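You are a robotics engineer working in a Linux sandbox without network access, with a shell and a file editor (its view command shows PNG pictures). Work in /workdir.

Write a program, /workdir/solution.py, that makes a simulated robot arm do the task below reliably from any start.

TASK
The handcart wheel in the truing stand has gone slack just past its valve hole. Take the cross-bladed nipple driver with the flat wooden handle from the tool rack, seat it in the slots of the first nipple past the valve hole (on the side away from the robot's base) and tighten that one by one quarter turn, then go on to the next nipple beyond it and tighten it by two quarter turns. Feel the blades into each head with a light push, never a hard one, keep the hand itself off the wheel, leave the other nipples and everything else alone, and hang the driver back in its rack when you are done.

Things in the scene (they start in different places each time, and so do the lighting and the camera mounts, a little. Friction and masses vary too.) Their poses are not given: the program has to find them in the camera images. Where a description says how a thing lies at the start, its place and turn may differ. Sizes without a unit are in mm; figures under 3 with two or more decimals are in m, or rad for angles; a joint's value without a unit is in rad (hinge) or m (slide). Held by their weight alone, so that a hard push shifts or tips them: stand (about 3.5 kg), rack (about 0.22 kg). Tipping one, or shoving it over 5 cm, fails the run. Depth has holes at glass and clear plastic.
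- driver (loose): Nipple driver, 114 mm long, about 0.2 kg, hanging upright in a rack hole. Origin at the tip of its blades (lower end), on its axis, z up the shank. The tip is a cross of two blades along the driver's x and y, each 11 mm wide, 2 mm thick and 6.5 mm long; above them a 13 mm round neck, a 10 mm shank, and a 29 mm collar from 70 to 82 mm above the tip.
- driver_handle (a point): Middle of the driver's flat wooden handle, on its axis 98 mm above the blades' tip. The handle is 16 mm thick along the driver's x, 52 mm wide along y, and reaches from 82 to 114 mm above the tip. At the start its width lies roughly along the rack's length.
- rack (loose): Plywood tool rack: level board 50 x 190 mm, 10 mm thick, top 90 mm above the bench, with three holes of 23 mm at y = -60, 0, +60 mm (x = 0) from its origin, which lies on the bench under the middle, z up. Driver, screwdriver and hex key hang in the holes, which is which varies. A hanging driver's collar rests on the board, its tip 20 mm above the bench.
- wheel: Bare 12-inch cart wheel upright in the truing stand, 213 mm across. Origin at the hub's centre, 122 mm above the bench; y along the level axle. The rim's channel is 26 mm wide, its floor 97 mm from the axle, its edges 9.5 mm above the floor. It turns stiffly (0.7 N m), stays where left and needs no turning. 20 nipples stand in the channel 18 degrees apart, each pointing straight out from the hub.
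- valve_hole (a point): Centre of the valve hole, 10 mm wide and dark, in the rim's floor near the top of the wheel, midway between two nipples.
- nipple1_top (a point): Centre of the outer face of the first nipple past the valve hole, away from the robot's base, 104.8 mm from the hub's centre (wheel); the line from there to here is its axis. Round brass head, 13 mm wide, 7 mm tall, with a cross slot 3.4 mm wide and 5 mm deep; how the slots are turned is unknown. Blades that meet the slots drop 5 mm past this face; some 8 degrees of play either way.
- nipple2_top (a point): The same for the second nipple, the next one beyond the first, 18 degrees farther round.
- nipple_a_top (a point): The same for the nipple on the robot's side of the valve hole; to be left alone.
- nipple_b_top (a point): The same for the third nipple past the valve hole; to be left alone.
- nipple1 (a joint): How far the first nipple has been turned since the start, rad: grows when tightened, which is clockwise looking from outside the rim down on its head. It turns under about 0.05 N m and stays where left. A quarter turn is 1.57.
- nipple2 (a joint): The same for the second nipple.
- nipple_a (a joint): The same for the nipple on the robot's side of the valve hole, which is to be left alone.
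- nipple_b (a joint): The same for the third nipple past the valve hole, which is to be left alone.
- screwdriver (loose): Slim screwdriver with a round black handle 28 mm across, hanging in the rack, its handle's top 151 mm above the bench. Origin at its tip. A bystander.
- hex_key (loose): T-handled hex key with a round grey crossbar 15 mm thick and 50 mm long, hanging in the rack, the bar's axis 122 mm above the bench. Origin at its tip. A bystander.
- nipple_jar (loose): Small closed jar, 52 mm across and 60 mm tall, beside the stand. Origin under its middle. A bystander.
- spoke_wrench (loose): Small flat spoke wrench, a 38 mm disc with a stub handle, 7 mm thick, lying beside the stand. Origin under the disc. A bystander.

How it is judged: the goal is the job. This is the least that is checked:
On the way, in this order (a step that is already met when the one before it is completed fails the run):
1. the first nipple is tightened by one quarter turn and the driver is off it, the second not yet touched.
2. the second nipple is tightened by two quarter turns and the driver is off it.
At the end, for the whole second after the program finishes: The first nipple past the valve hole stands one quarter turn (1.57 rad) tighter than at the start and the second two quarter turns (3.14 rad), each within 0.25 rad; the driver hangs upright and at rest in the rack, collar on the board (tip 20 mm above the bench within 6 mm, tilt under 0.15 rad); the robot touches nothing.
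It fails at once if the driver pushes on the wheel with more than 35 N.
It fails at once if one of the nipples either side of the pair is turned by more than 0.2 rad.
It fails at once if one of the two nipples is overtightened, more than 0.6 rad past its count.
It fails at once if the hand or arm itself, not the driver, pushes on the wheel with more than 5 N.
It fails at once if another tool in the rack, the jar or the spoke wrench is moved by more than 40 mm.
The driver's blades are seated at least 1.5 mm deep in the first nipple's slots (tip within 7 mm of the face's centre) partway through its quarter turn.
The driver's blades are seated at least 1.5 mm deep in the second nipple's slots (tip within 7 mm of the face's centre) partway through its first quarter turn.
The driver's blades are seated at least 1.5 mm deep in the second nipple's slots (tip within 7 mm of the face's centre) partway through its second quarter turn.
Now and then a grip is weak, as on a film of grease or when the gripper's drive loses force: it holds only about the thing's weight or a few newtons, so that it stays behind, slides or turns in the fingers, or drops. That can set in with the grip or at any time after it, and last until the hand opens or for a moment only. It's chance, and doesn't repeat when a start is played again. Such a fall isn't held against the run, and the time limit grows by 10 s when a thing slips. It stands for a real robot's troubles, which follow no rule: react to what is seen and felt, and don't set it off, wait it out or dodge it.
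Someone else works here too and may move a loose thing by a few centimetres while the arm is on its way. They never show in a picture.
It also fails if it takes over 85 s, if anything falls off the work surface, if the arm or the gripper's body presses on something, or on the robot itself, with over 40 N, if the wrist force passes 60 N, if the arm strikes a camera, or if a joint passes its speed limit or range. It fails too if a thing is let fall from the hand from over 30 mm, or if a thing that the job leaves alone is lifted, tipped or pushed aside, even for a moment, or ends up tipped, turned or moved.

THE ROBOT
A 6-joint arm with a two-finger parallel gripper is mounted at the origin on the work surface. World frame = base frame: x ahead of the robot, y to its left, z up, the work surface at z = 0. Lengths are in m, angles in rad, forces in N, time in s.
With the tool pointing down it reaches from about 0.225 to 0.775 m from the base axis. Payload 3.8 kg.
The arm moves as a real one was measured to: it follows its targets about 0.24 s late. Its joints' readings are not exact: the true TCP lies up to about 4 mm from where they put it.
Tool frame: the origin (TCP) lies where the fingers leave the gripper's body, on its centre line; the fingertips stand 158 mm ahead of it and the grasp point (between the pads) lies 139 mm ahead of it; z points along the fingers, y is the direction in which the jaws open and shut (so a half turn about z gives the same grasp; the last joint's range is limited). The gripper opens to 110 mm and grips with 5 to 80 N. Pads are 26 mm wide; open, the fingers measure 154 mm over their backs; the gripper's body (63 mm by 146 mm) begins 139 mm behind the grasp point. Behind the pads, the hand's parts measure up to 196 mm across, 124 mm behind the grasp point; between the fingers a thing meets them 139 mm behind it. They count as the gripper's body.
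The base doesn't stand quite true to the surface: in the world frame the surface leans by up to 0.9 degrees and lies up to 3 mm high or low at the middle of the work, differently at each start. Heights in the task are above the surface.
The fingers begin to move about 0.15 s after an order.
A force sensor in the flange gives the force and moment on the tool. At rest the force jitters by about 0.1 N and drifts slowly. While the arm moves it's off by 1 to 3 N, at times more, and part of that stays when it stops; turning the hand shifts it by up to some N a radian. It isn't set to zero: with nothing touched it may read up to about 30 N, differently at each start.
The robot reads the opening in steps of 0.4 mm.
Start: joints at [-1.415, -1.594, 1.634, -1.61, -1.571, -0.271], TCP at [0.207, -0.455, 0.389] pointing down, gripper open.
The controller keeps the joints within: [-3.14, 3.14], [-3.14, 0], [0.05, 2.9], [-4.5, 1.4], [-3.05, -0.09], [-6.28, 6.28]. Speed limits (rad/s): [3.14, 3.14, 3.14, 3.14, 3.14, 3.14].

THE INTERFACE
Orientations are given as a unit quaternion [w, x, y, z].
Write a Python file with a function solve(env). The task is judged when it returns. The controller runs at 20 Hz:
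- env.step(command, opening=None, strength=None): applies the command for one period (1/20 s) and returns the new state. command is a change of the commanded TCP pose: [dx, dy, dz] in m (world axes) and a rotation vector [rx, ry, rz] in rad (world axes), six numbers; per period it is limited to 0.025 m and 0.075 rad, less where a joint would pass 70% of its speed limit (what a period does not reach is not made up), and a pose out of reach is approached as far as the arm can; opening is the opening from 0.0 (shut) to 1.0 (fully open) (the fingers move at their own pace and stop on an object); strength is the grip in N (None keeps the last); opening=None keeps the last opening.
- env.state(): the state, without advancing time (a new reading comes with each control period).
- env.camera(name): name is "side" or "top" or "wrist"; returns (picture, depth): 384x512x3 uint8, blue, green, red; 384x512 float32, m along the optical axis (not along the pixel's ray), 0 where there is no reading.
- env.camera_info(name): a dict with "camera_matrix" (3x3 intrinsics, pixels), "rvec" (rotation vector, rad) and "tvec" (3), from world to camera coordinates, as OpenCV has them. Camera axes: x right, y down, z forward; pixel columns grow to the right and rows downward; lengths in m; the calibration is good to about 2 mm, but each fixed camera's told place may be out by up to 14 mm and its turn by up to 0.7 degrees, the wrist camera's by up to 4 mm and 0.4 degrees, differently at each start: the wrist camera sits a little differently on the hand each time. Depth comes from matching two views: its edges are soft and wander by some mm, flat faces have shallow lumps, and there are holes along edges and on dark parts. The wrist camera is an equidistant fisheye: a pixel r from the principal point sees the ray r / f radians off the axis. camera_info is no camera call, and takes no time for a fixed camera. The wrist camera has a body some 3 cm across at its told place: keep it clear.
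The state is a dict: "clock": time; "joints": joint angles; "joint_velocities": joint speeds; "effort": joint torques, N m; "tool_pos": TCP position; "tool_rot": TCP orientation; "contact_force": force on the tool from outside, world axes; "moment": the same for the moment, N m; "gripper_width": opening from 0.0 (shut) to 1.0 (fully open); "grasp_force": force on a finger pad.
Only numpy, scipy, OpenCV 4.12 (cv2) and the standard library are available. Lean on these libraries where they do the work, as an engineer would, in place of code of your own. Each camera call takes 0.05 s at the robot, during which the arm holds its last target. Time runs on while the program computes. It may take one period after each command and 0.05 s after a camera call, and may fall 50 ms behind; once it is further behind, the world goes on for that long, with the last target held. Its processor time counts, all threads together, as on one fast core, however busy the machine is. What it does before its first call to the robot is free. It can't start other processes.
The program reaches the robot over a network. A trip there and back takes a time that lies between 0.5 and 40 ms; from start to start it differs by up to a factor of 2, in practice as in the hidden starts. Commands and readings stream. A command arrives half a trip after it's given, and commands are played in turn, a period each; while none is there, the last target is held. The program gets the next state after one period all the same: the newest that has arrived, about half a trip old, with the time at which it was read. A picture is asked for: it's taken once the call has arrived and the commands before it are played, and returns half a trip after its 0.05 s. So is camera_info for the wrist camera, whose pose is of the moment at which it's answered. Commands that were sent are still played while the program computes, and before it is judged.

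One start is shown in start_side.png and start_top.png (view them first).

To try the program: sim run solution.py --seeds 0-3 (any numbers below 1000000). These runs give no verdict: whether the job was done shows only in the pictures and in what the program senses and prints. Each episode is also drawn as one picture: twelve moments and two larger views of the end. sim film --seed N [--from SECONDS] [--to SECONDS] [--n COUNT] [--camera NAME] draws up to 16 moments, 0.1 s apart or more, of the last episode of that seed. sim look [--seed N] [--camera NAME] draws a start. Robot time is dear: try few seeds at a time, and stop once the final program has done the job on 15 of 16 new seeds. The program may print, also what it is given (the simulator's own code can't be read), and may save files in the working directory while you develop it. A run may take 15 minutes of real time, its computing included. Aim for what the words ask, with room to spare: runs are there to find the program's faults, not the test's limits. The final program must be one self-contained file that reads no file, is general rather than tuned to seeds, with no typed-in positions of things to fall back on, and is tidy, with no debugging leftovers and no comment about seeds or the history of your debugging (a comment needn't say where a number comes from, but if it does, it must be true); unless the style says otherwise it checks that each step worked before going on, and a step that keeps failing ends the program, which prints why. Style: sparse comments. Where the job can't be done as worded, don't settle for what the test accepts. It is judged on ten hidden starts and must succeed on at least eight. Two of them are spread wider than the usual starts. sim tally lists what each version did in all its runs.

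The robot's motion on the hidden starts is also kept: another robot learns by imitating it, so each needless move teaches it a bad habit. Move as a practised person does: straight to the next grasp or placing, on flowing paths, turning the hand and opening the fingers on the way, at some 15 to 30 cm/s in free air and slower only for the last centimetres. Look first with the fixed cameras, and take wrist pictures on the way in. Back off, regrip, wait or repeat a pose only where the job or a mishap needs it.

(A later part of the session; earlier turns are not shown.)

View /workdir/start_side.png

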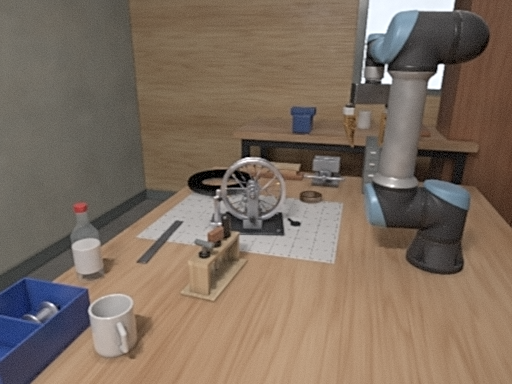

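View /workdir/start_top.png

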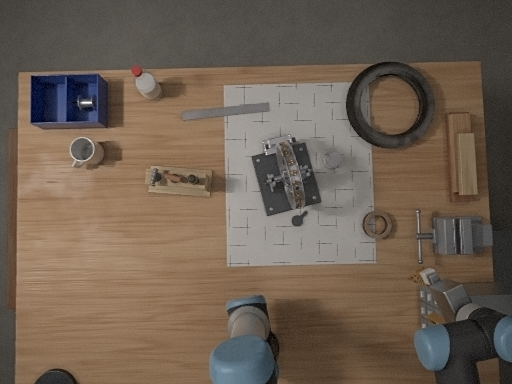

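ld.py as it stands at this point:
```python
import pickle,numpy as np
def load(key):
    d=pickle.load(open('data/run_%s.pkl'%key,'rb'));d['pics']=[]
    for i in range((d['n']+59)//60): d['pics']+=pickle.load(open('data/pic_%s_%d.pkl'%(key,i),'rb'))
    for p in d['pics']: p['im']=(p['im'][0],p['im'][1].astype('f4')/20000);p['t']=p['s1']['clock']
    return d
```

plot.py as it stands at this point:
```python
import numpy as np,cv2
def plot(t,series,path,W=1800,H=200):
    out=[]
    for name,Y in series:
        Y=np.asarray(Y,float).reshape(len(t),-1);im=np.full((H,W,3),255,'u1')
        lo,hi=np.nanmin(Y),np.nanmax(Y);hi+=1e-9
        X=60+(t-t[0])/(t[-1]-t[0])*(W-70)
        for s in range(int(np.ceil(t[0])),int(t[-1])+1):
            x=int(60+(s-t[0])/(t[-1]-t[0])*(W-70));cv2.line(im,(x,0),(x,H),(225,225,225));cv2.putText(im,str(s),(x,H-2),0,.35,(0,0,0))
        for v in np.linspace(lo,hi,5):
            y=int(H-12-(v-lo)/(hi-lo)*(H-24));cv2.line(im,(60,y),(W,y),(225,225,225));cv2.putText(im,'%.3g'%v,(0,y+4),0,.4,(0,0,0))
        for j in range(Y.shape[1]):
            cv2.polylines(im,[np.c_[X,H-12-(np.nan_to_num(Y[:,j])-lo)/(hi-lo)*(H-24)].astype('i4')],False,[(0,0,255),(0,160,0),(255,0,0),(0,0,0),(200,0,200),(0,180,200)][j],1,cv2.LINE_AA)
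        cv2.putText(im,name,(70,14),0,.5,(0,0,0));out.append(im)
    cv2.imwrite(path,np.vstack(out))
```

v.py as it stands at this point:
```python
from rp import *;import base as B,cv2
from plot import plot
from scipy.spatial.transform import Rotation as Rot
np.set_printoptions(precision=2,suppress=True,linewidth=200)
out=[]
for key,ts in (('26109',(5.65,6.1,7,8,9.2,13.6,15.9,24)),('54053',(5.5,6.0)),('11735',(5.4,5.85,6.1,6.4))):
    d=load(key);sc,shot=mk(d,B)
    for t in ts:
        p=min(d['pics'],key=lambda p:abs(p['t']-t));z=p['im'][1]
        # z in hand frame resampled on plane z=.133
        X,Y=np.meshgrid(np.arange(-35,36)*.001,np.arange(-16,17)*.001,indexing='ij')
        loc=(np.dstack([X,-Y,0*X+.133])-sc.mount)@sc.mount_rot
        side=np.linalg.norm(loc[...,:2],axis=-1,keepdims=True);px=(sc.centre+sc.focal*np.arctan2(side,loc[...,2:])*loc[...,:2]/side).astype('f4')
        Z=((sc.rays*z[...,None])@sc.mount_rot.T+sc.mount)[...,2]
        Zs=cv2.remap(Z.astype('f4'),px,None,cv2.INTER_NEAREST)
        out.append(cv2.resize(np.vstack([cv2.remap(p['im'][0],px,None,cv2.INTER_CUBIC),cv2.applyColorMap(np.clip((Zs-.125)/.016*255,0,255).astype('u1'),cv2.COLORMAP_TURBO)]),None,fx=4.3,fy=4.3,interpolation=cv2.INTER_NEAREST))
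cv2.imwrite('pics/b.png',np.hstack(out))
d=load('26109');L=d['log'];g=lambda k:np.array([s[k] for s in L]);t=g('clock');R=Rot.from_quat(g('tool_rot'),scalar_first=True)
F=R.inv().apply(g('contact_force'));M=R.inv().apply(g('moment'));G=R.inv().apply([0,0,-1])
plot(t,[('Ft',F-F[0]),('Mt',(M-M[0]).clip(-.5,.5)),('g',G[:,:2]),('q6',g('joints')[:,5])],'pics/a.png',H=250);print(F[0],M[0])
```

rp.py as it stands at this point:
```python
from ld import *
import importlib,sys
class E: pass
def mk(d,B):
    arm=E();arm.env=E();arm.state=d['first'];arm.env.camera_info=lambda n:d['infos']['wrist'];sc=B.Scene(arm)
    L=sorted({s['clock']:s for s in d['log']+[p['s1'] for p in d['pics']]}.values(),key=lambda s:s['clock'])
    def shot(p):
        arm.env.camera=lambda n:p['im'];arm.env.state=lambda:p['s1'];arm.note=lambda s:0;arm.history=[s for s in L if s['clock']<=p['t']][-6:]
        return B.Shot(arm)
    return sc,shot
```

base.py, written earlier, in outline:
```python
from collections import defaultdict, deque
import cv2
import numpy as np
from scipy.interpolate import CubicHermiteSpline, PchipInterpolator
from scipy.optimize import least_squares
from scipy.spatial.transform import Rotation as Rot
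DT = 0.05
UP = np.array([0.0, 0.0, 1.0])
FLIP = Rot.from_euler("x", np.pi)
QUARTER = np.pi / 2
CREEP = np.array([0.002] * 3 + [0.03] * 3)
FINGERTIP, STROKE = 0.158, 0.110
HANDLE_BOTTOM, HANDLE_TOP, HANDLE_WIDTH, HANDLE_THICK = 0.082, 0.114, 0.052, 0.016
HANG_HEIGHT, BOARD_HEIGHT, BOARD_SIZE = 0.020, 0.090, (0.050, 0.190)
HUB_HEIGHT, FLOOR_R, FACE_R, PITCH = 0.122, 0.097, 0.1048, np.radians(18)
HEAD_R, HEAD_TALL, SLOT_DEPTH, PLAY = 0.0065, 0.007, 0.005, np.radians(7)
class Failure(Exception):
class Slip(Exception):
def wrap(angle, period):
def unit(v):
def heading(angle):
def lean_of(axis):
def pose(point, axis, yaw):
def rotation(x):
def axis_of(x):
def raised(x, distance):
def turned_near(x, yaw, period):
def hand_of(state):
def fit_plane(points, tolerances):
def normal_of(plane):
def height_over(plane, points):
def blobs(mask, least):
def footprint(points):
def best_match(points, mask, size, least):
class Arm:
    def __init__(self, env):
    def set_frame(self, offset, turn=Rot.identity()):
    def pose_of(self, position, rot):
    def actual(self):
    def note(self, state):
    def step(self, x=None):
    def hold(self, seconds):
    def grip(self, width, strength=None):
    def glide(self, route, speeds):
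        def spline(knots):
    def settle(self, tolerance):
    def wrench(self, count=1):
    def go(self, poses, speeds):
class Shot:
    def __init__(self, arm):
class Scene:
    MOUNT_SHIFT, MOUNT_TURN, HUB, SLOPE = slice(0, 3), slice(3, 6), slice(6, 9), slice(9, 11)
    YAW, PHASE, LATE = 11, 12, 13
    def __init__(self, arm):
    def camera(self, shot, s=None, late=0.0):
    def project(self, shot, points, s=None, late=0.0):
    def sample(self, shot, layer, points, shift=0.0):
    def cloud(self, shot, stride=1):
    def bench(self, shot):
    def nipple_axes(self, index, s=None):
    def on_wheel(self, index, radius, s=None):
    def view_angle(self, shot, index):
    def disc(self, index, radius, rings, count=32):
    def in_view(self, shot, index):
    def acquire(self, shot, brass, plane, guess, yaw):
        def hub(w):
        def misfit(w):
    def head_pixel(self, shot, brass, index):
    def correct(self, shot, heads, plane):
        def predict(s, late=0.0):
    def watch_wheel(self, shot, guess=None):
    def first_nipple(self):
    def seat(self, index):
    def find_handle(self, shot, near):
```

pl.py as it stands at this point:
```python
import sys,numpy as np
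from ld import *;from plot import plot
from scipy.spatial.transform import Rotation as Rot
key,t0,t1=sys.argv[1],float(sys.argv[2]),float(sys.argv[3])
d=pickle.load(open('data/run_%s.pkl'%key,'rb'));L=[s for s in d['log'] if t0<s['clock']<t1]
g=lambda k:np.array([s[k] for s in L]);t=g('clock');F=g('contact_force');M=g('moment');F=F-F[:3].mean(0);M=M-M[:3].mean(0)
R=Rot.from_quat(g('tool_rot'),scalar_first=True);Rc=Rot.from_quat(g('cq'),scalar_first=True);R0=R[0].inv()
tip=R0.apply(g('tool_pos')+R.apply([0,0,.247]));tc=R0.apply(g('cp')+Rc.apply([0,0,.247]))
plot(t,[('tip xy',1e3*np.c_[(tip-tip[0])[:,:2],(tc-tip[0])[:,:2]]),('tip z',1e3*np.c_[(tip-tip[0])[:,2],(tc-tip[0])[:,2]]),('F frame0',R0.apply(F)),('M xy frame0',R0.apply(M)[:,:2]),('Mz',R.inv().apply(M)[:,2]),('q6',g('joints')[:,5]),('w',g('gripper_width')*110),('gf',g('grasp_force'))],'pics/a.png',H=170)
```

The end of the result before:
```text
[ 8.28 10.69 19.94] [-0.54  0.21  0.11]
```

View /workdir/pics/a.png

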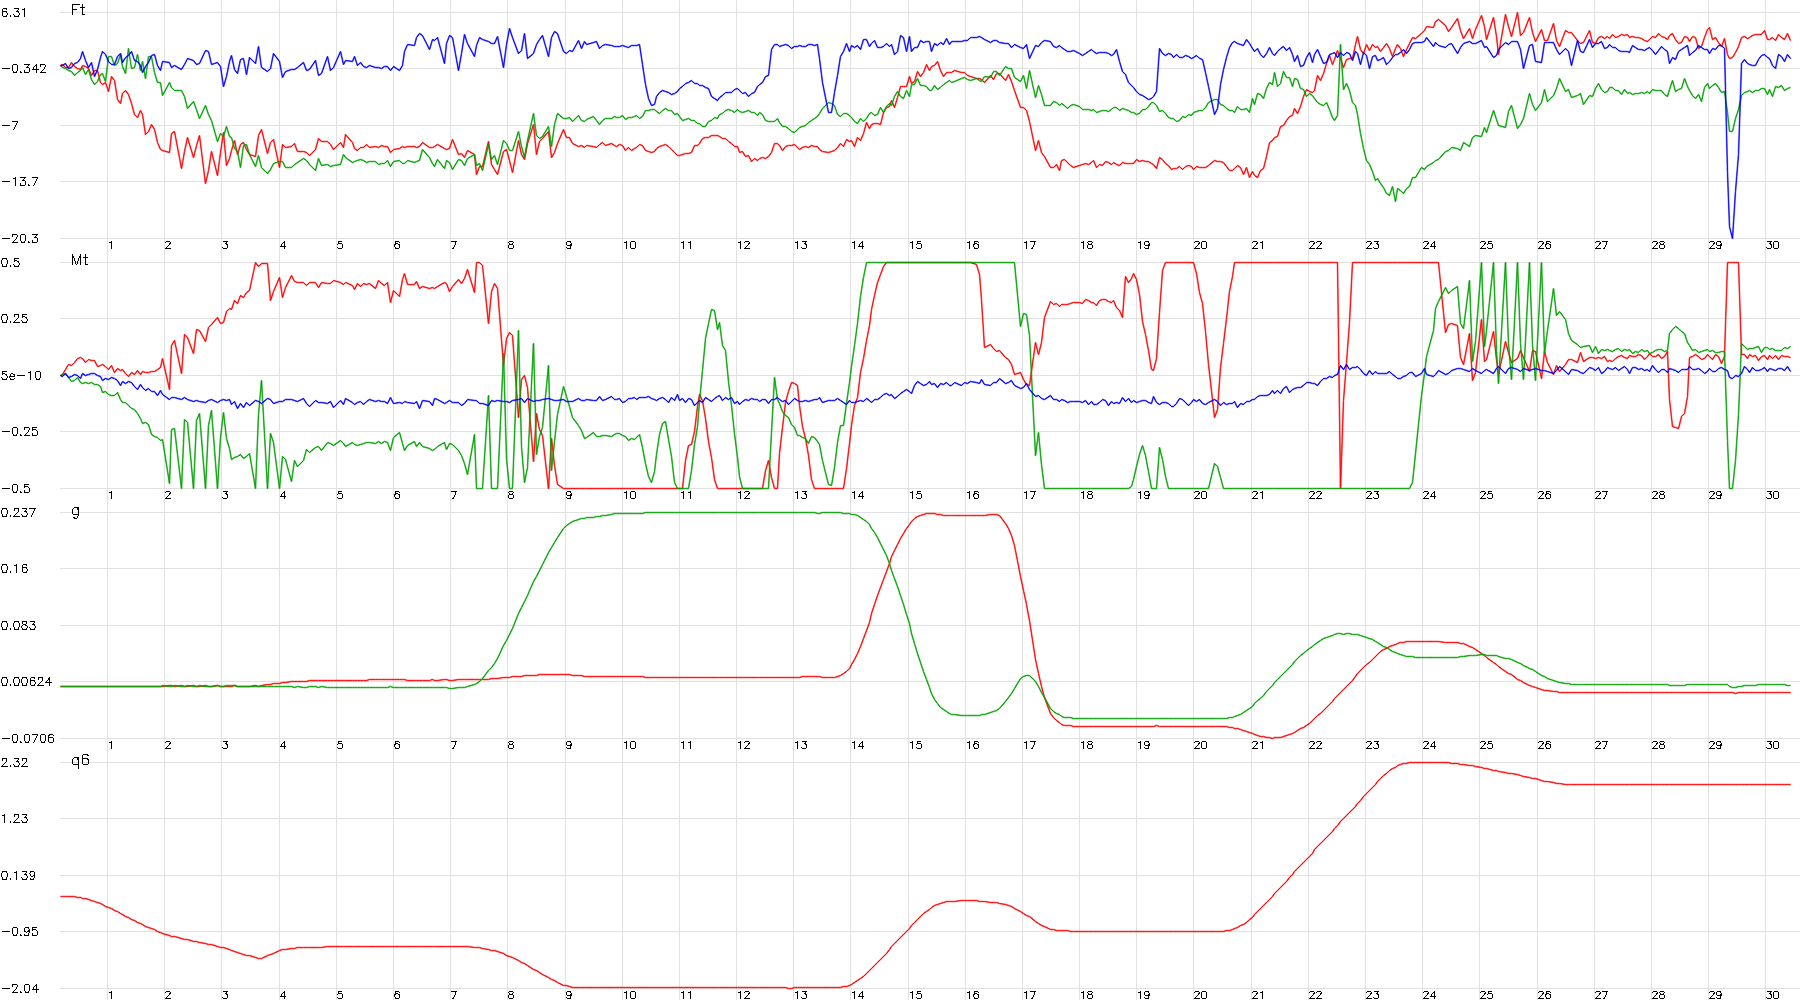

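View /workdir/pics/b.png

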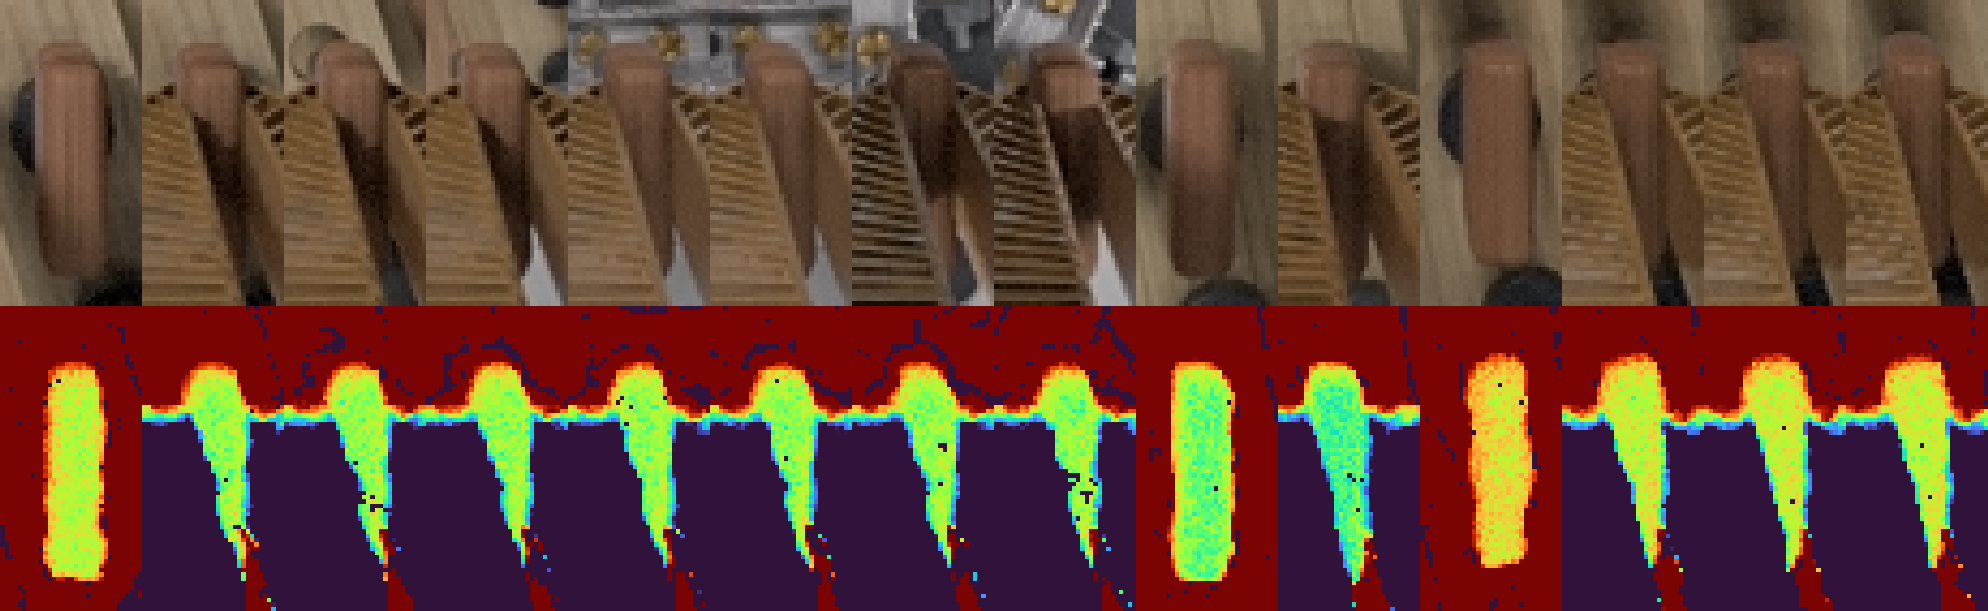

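```bash
cd /workdir; cat > v.py <<'E'
from ld import *;import glob
from plot import plot
from scipy.spatial.transform import Rotation as Rot
np.set_printoptions(precision=3,suppress=True,linewidth=200)
d=load('26109');L=d['log'];g=lambda k:np.array([s[k] for s in L]);t=g('clock');R=Rot.from_quat(g('tool_rot'),scalar_first=True)
F=g('contact_force');M=g('moment');Rm=R.as_matrix();ax=Rm[:,:,2]
free=(t<5.6)|((t>7)&(t<10.2))|((t>16.8)&(t<18.5))|((t>24.6)&(t<28))
for nm,Y in(('M',M),('F',F)):
    A=np.concatenate([Rm,np.tile(np.eye(3),(len(t),1,1)),np.cross(ax,[0,0,-1])[:,:,None],(np.cross(ax,[0,0,-1])*0+[0,0,1])[:,:,None]*(t>6.1)[:,None,None]],2)
    c=np.linalg.lstsq(A[free].reshape(-1,8),Y[free].ravel(),rcond=None)[0];r=Y-A@c;print(nm,c,r[free].std(0))
    if nm=='M':rm=r
plot(t,[('M world',M),('M resid world',rm),('M resid clip',rm.clip(-.3,.3)),('F world',F),('F resid',r),('q6',g('joints')[:,5])],'pics/a.png',H=220)
for f in glob.glob('data/ex1*'):
    L=pickle.load(open(f,'rb'))['log'];R=Rot.from_quat(g('tool_rot'),scalar_first=True);Rm=R.as_matrix()
    for k in('moment','contact_force'):
        A=np.concatenate([Rm[:,:,:2],np.tile(np.eye(3),(len(L),1,1))],2);c=np.linalg.lstsq(A.reshape(-1,5),g(k).ravel(),rcond=None)[0];print(k,c,np.median(np.abs(g(k)-A@c),0))
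E
python3 v.py
```

View /workdir/pics/a.png

```text
M [-0.292  0.101 -0.106  0.213 -0.176 -0.13   4.224 -0.019] [0.118 0.08  0.067]
F [  4.944   3.426   0.414   4.836   5.925 -19.756  -0.399  -1.835] [0.845 1.004 0.795]
moment [ 0.27   0.029  0.031 -0.014  0.025] [0.013 0.01  0.026]
contact_force [ -1.112   0.807  -1.889  -4.006 -17.231] [0.297 0.304 0.33 ]
moment [-0.007 -0.003 -0.018 -0.057  0.013] [0.012 0.01  0.021]
contact_force [ 0.493  0.983  4.586 -1.181  0.175] [0.255 0.277 0.351]
moment [ 0.03  -0.112 -0.043  0.006  0.021] [0.015 0.011 0.036]
contact_force [-3.848  0.785 -0.815 -7.945 -5.134] [0.347 0.268 0.34 ]
moment [-0.298  0.108  0.197 -0.166 -0.014] [0.017 0.014 0.024]
contact_force [  5.104   3.485   4.802   5.748 -20.149] [0.352 0.305 0.362]
```

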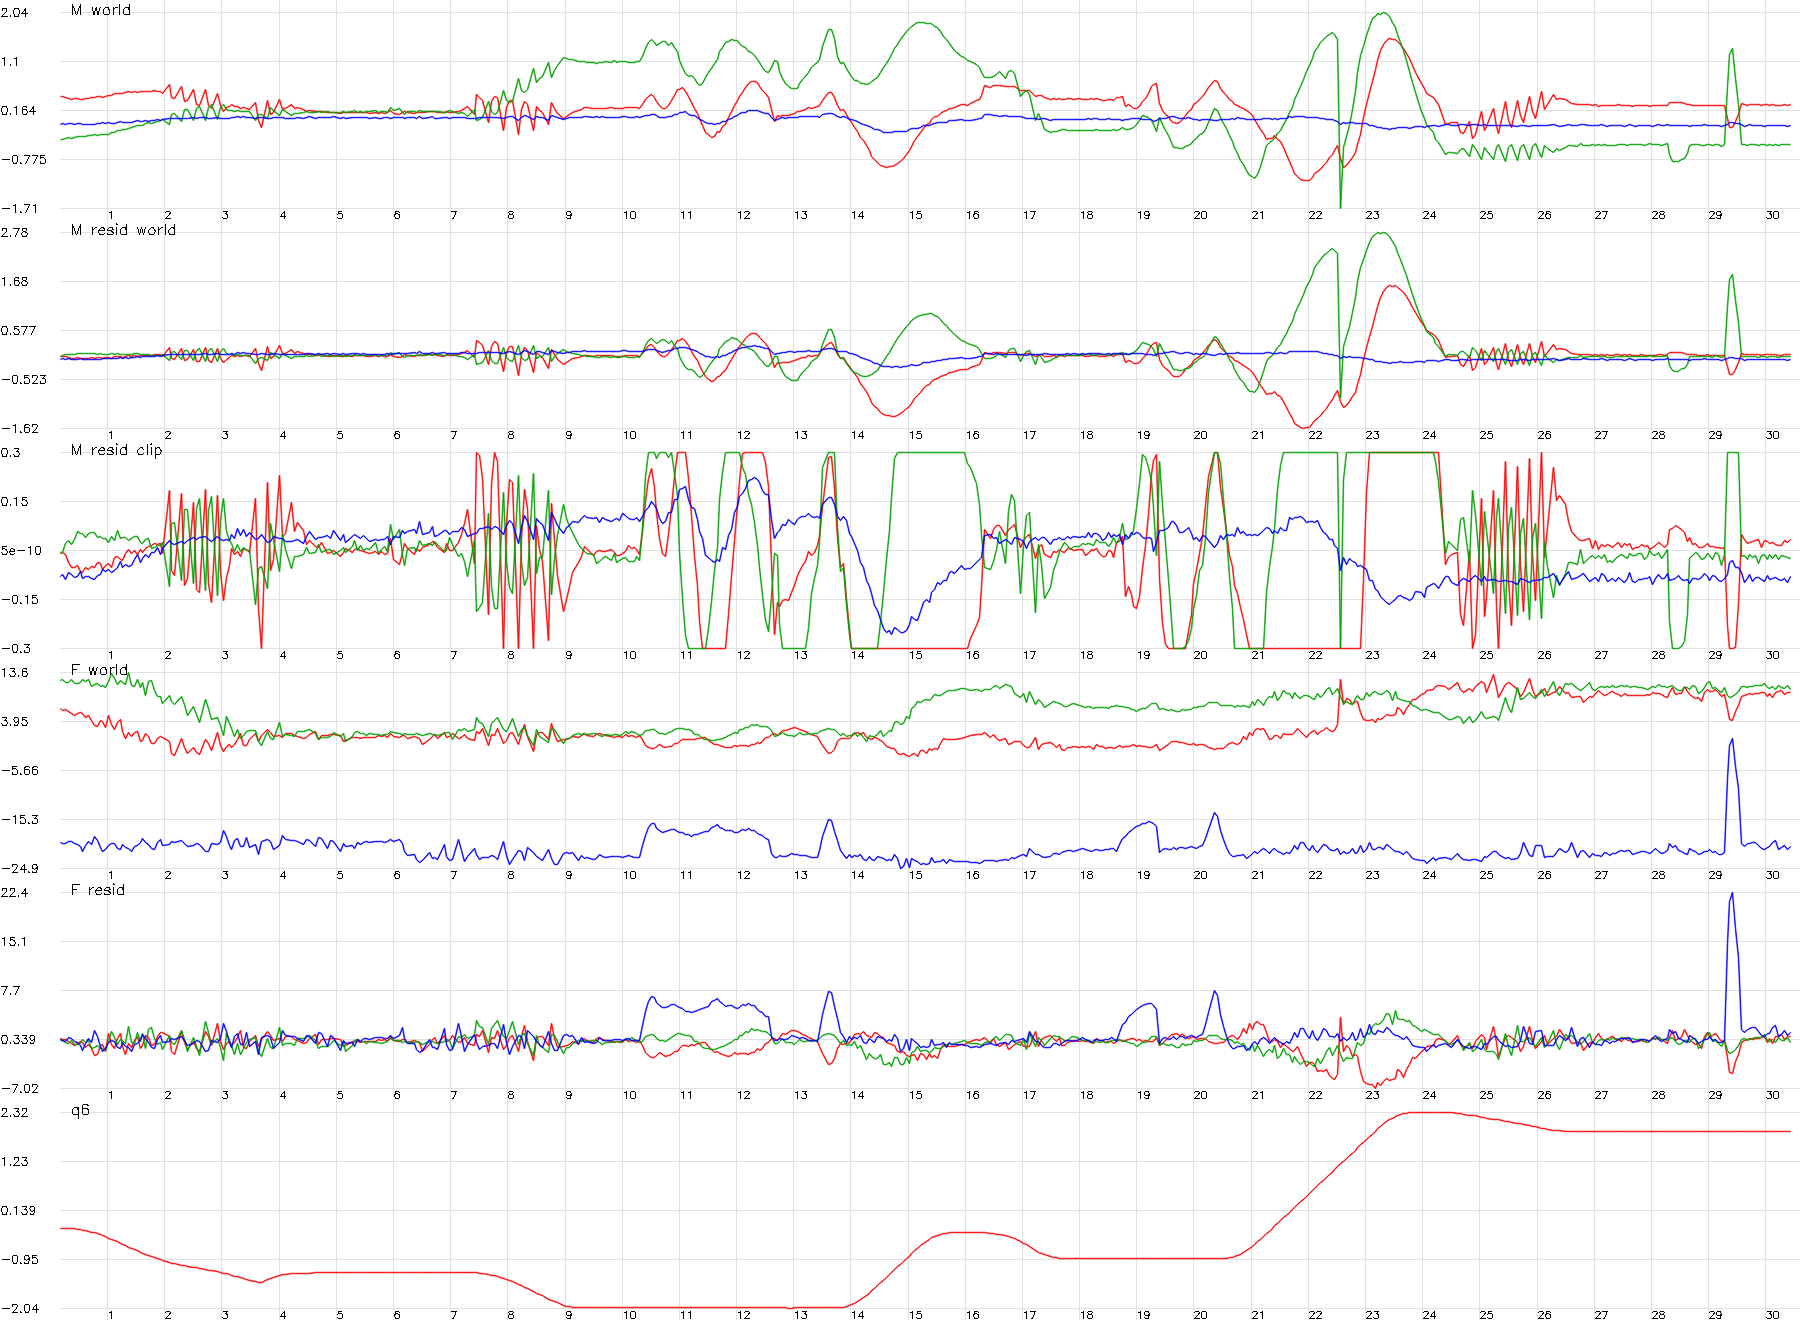

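```bash
cd /workdir; cat > v.py <<'E'
from rp import *;import base as B,cv2
from scipy.spatial.transform import Rotation as Rot
np.set_printoptions(precision=2,suppress=True,linewidth=200)
d=load('26109');sc,shot=mk(d,B);out=[]
for p in d['pics'][1:]:
    t=p['t']
    if 3.3<t<8.6 or t>24.5: continue
    s=shot(p);n=sc.watch_wheel(s,(np.array([.478,-.092]),-.12))
    print(round(t,2),n,sc.s[:3]*1e3,np.degrees(sc.s[3:6]),sc.on_wheel(-1,B.FACE_R)*1e3,sc.resid if n else '')
    if t>9.5 and min(abs(t-x) for x in (9.76,13.6,15.88,17.95,20.3,23.93))<.06:
        im=cv2.resize(p['im'][0][120:240,220:330],None,fx=6,fy=6,interpolation=cv2.INTER_CUBIC)
        f=lambda P:tuple(((sc.project(s,P)-[220,120]+.5)*6).astype(int))
        for i in range(-3,3): cv2.circle(im,f(sc.on_wheel(i,.1013)),40,(0,255,0))
        cv2.circle(im,f(s.position+s.rot@[0,0,.247]),4,(0,0,255),-1);cv2.circle(im,f(s.position+s.rot@[-.022,0,.133]),4,(255,0,0),-1)
        out.append(im)
cv2.imwrite('pics/b.png',np.vstack([np.hstack(out[:3]),np.hstack(out[3:6])]))
E
python3 v.py; python3 pl.py 26109 17.9 24.6
```

View /workdir/pics/b.png

View /workdir/pics/a.png

```text
2.02 0 [0. 0. 0.] [0. 0. 0.] [443.34 -85.19 227.11] 
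2.24 3 [ 0.01 -0.03  0.  ] [-0.  0.  0.] [444.76 -84.04 227.07] [ 0.01  0.07 -0.03 -0.07  0.03  0.07  0.    0.    0.  ]
2.45 3 [-2.25  1.09  0.  ] [ 0.1  -0.01  0.11] [446.84 -84.55 227.08] [ 0.61  0.57  0.65  0.73  0.59  0.67 -0.   -0.    0.  ]
2.67 3 [-2.28  1.92 -0.  ] [0.15 0.07 0.15] [447.06 -83.99 227.08] [-0.35 -0.97 -0.23 -0.97 -0.6  -1.04 -0.   -0.    0.  ]
2.88 2 [-2.85  1.17 -0.  ] [0.21 0.14 0.17] [448.22 -84.78 227.  ] [-0.12  0.71  0.13  1.16 -0.   -0.   -0.  ]
8.67 0 [-2.85  1.17 -0.  ] [0.21 0.14 0.17] [448.22 -84.78 227.  ] 
8.93 1 [-0.84  2.78  1.02] [0.22 0.26 0.43] [446.23 -84.49 225.77] [-0.05 -0.3   0.   -0.    0.  ]
9.18 1 [-0.88  2.1   1.31] [0.23 0.27 0.44] [446.56 -85.24 225.52] [-0.06  0.18  0.   -0.   -0.  ]
9.45 2 [-0.82  1.96  1.34] [0.24 0.27 0.47] [446.52 -85.4  225.31] [-0.05 -0.13 -0.12  0.23 -0.   -0.    0.  ]
9.76 2 [-0.83  1.97  1.27] [0.24 0.28 0.46] [446.51 -85.52 225.44] [ 0.    0.12  0.05  0.16 -0.   -0.   -0.  ]
13.57 2 [-0.79  2.02  1.22] [0.25 0.28 0.46] [446.44 -85.43 225.45] [-0.02 -0.25 -0.01  0.1  -0.   -0.   -0.  ]
15.88 2 [-0.79  1.26  0.81] [0.2  0.23 0.54] [446.8  -85.77 225.91] [ 0.04  0.03 -0.16 -0.16 -0.    0.    0.  ]
16.14 2 [-0.88  1.24  0.81] [0.19 0.23 0.55] [446.8  -85.78 225.9 ] [ 0.02  0.01 -0.1  -0.06 -0.    0.    0.  ]
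16.4 2 [-0.89  1.19  0.85] [0.19 0.22 0.56] [446.8  -85.78 225.81] [ 0.03  0.04 -0.09 -0.05 -0.   -0.    0.  ]
16.66 2 [-0.9   1.17  0.85] [0.19 0.22 0.56] [446.76 -85.78 225.75] [ 0.02  0.06 -0.03  0.01 -0.   -0.    0.  ]
16.92 2 [-0.89  1.18  0.73] [0.19 0.22 0.56] [446.66 -85.77 225.82] [ 0.1   0.1  -0.18  0.09  0.    0.    0.  ]
17.18 2 [-0.88  1.2   0.81] [0.19 0.22 0.57] [446.73 -85.77 225.73] [ 0.09 -0.18 -0.43 -0.34  0.   -0.    0.  ]
17.44 1 [-0.9   1.12  0.62] [0.19 0.21 0.62] [446.59 -85.72 225.93] [-0.05  0.1   0.    0.   -0.  ]
17.95 2 [-0.9   1.09  0.79] [0.18 0.2  0.65] [446.67 -85.71 225.8 ] [ 0.07 -0.02 -0.19 -0.11  0.    0.   -0.  ]
20.32 2 [-0.9   1.09  0.72] [0.18 0.2  0.65] [446.61 -85.8  225.96] [ 0.13  0.06 -0.26  0.26  0.   -0.   -0.  ]
23.93 2 [-1.07  1.01  1.01] [0.19 0.2  0.65] [447.11 -85.63 225.77] [ 0.02 -0.02 -0.08  0.27  0.   -0.   -0.  ]
24.13 2 [-1.1   1.01  1.04] [0.19 0.21 0.64] [447.18 -85.63 225.78] [ 0.18 -0.08 -0.1   0.15  0.    0.   -0.  ]
24.35 2 [-1.1   1.01  1.04] [0.19 0.21 0.64] [447.18 -85.63 225.84] [ 0.18 -0.16 -0.02  0.03 -0.    0.   -0.  ]
```

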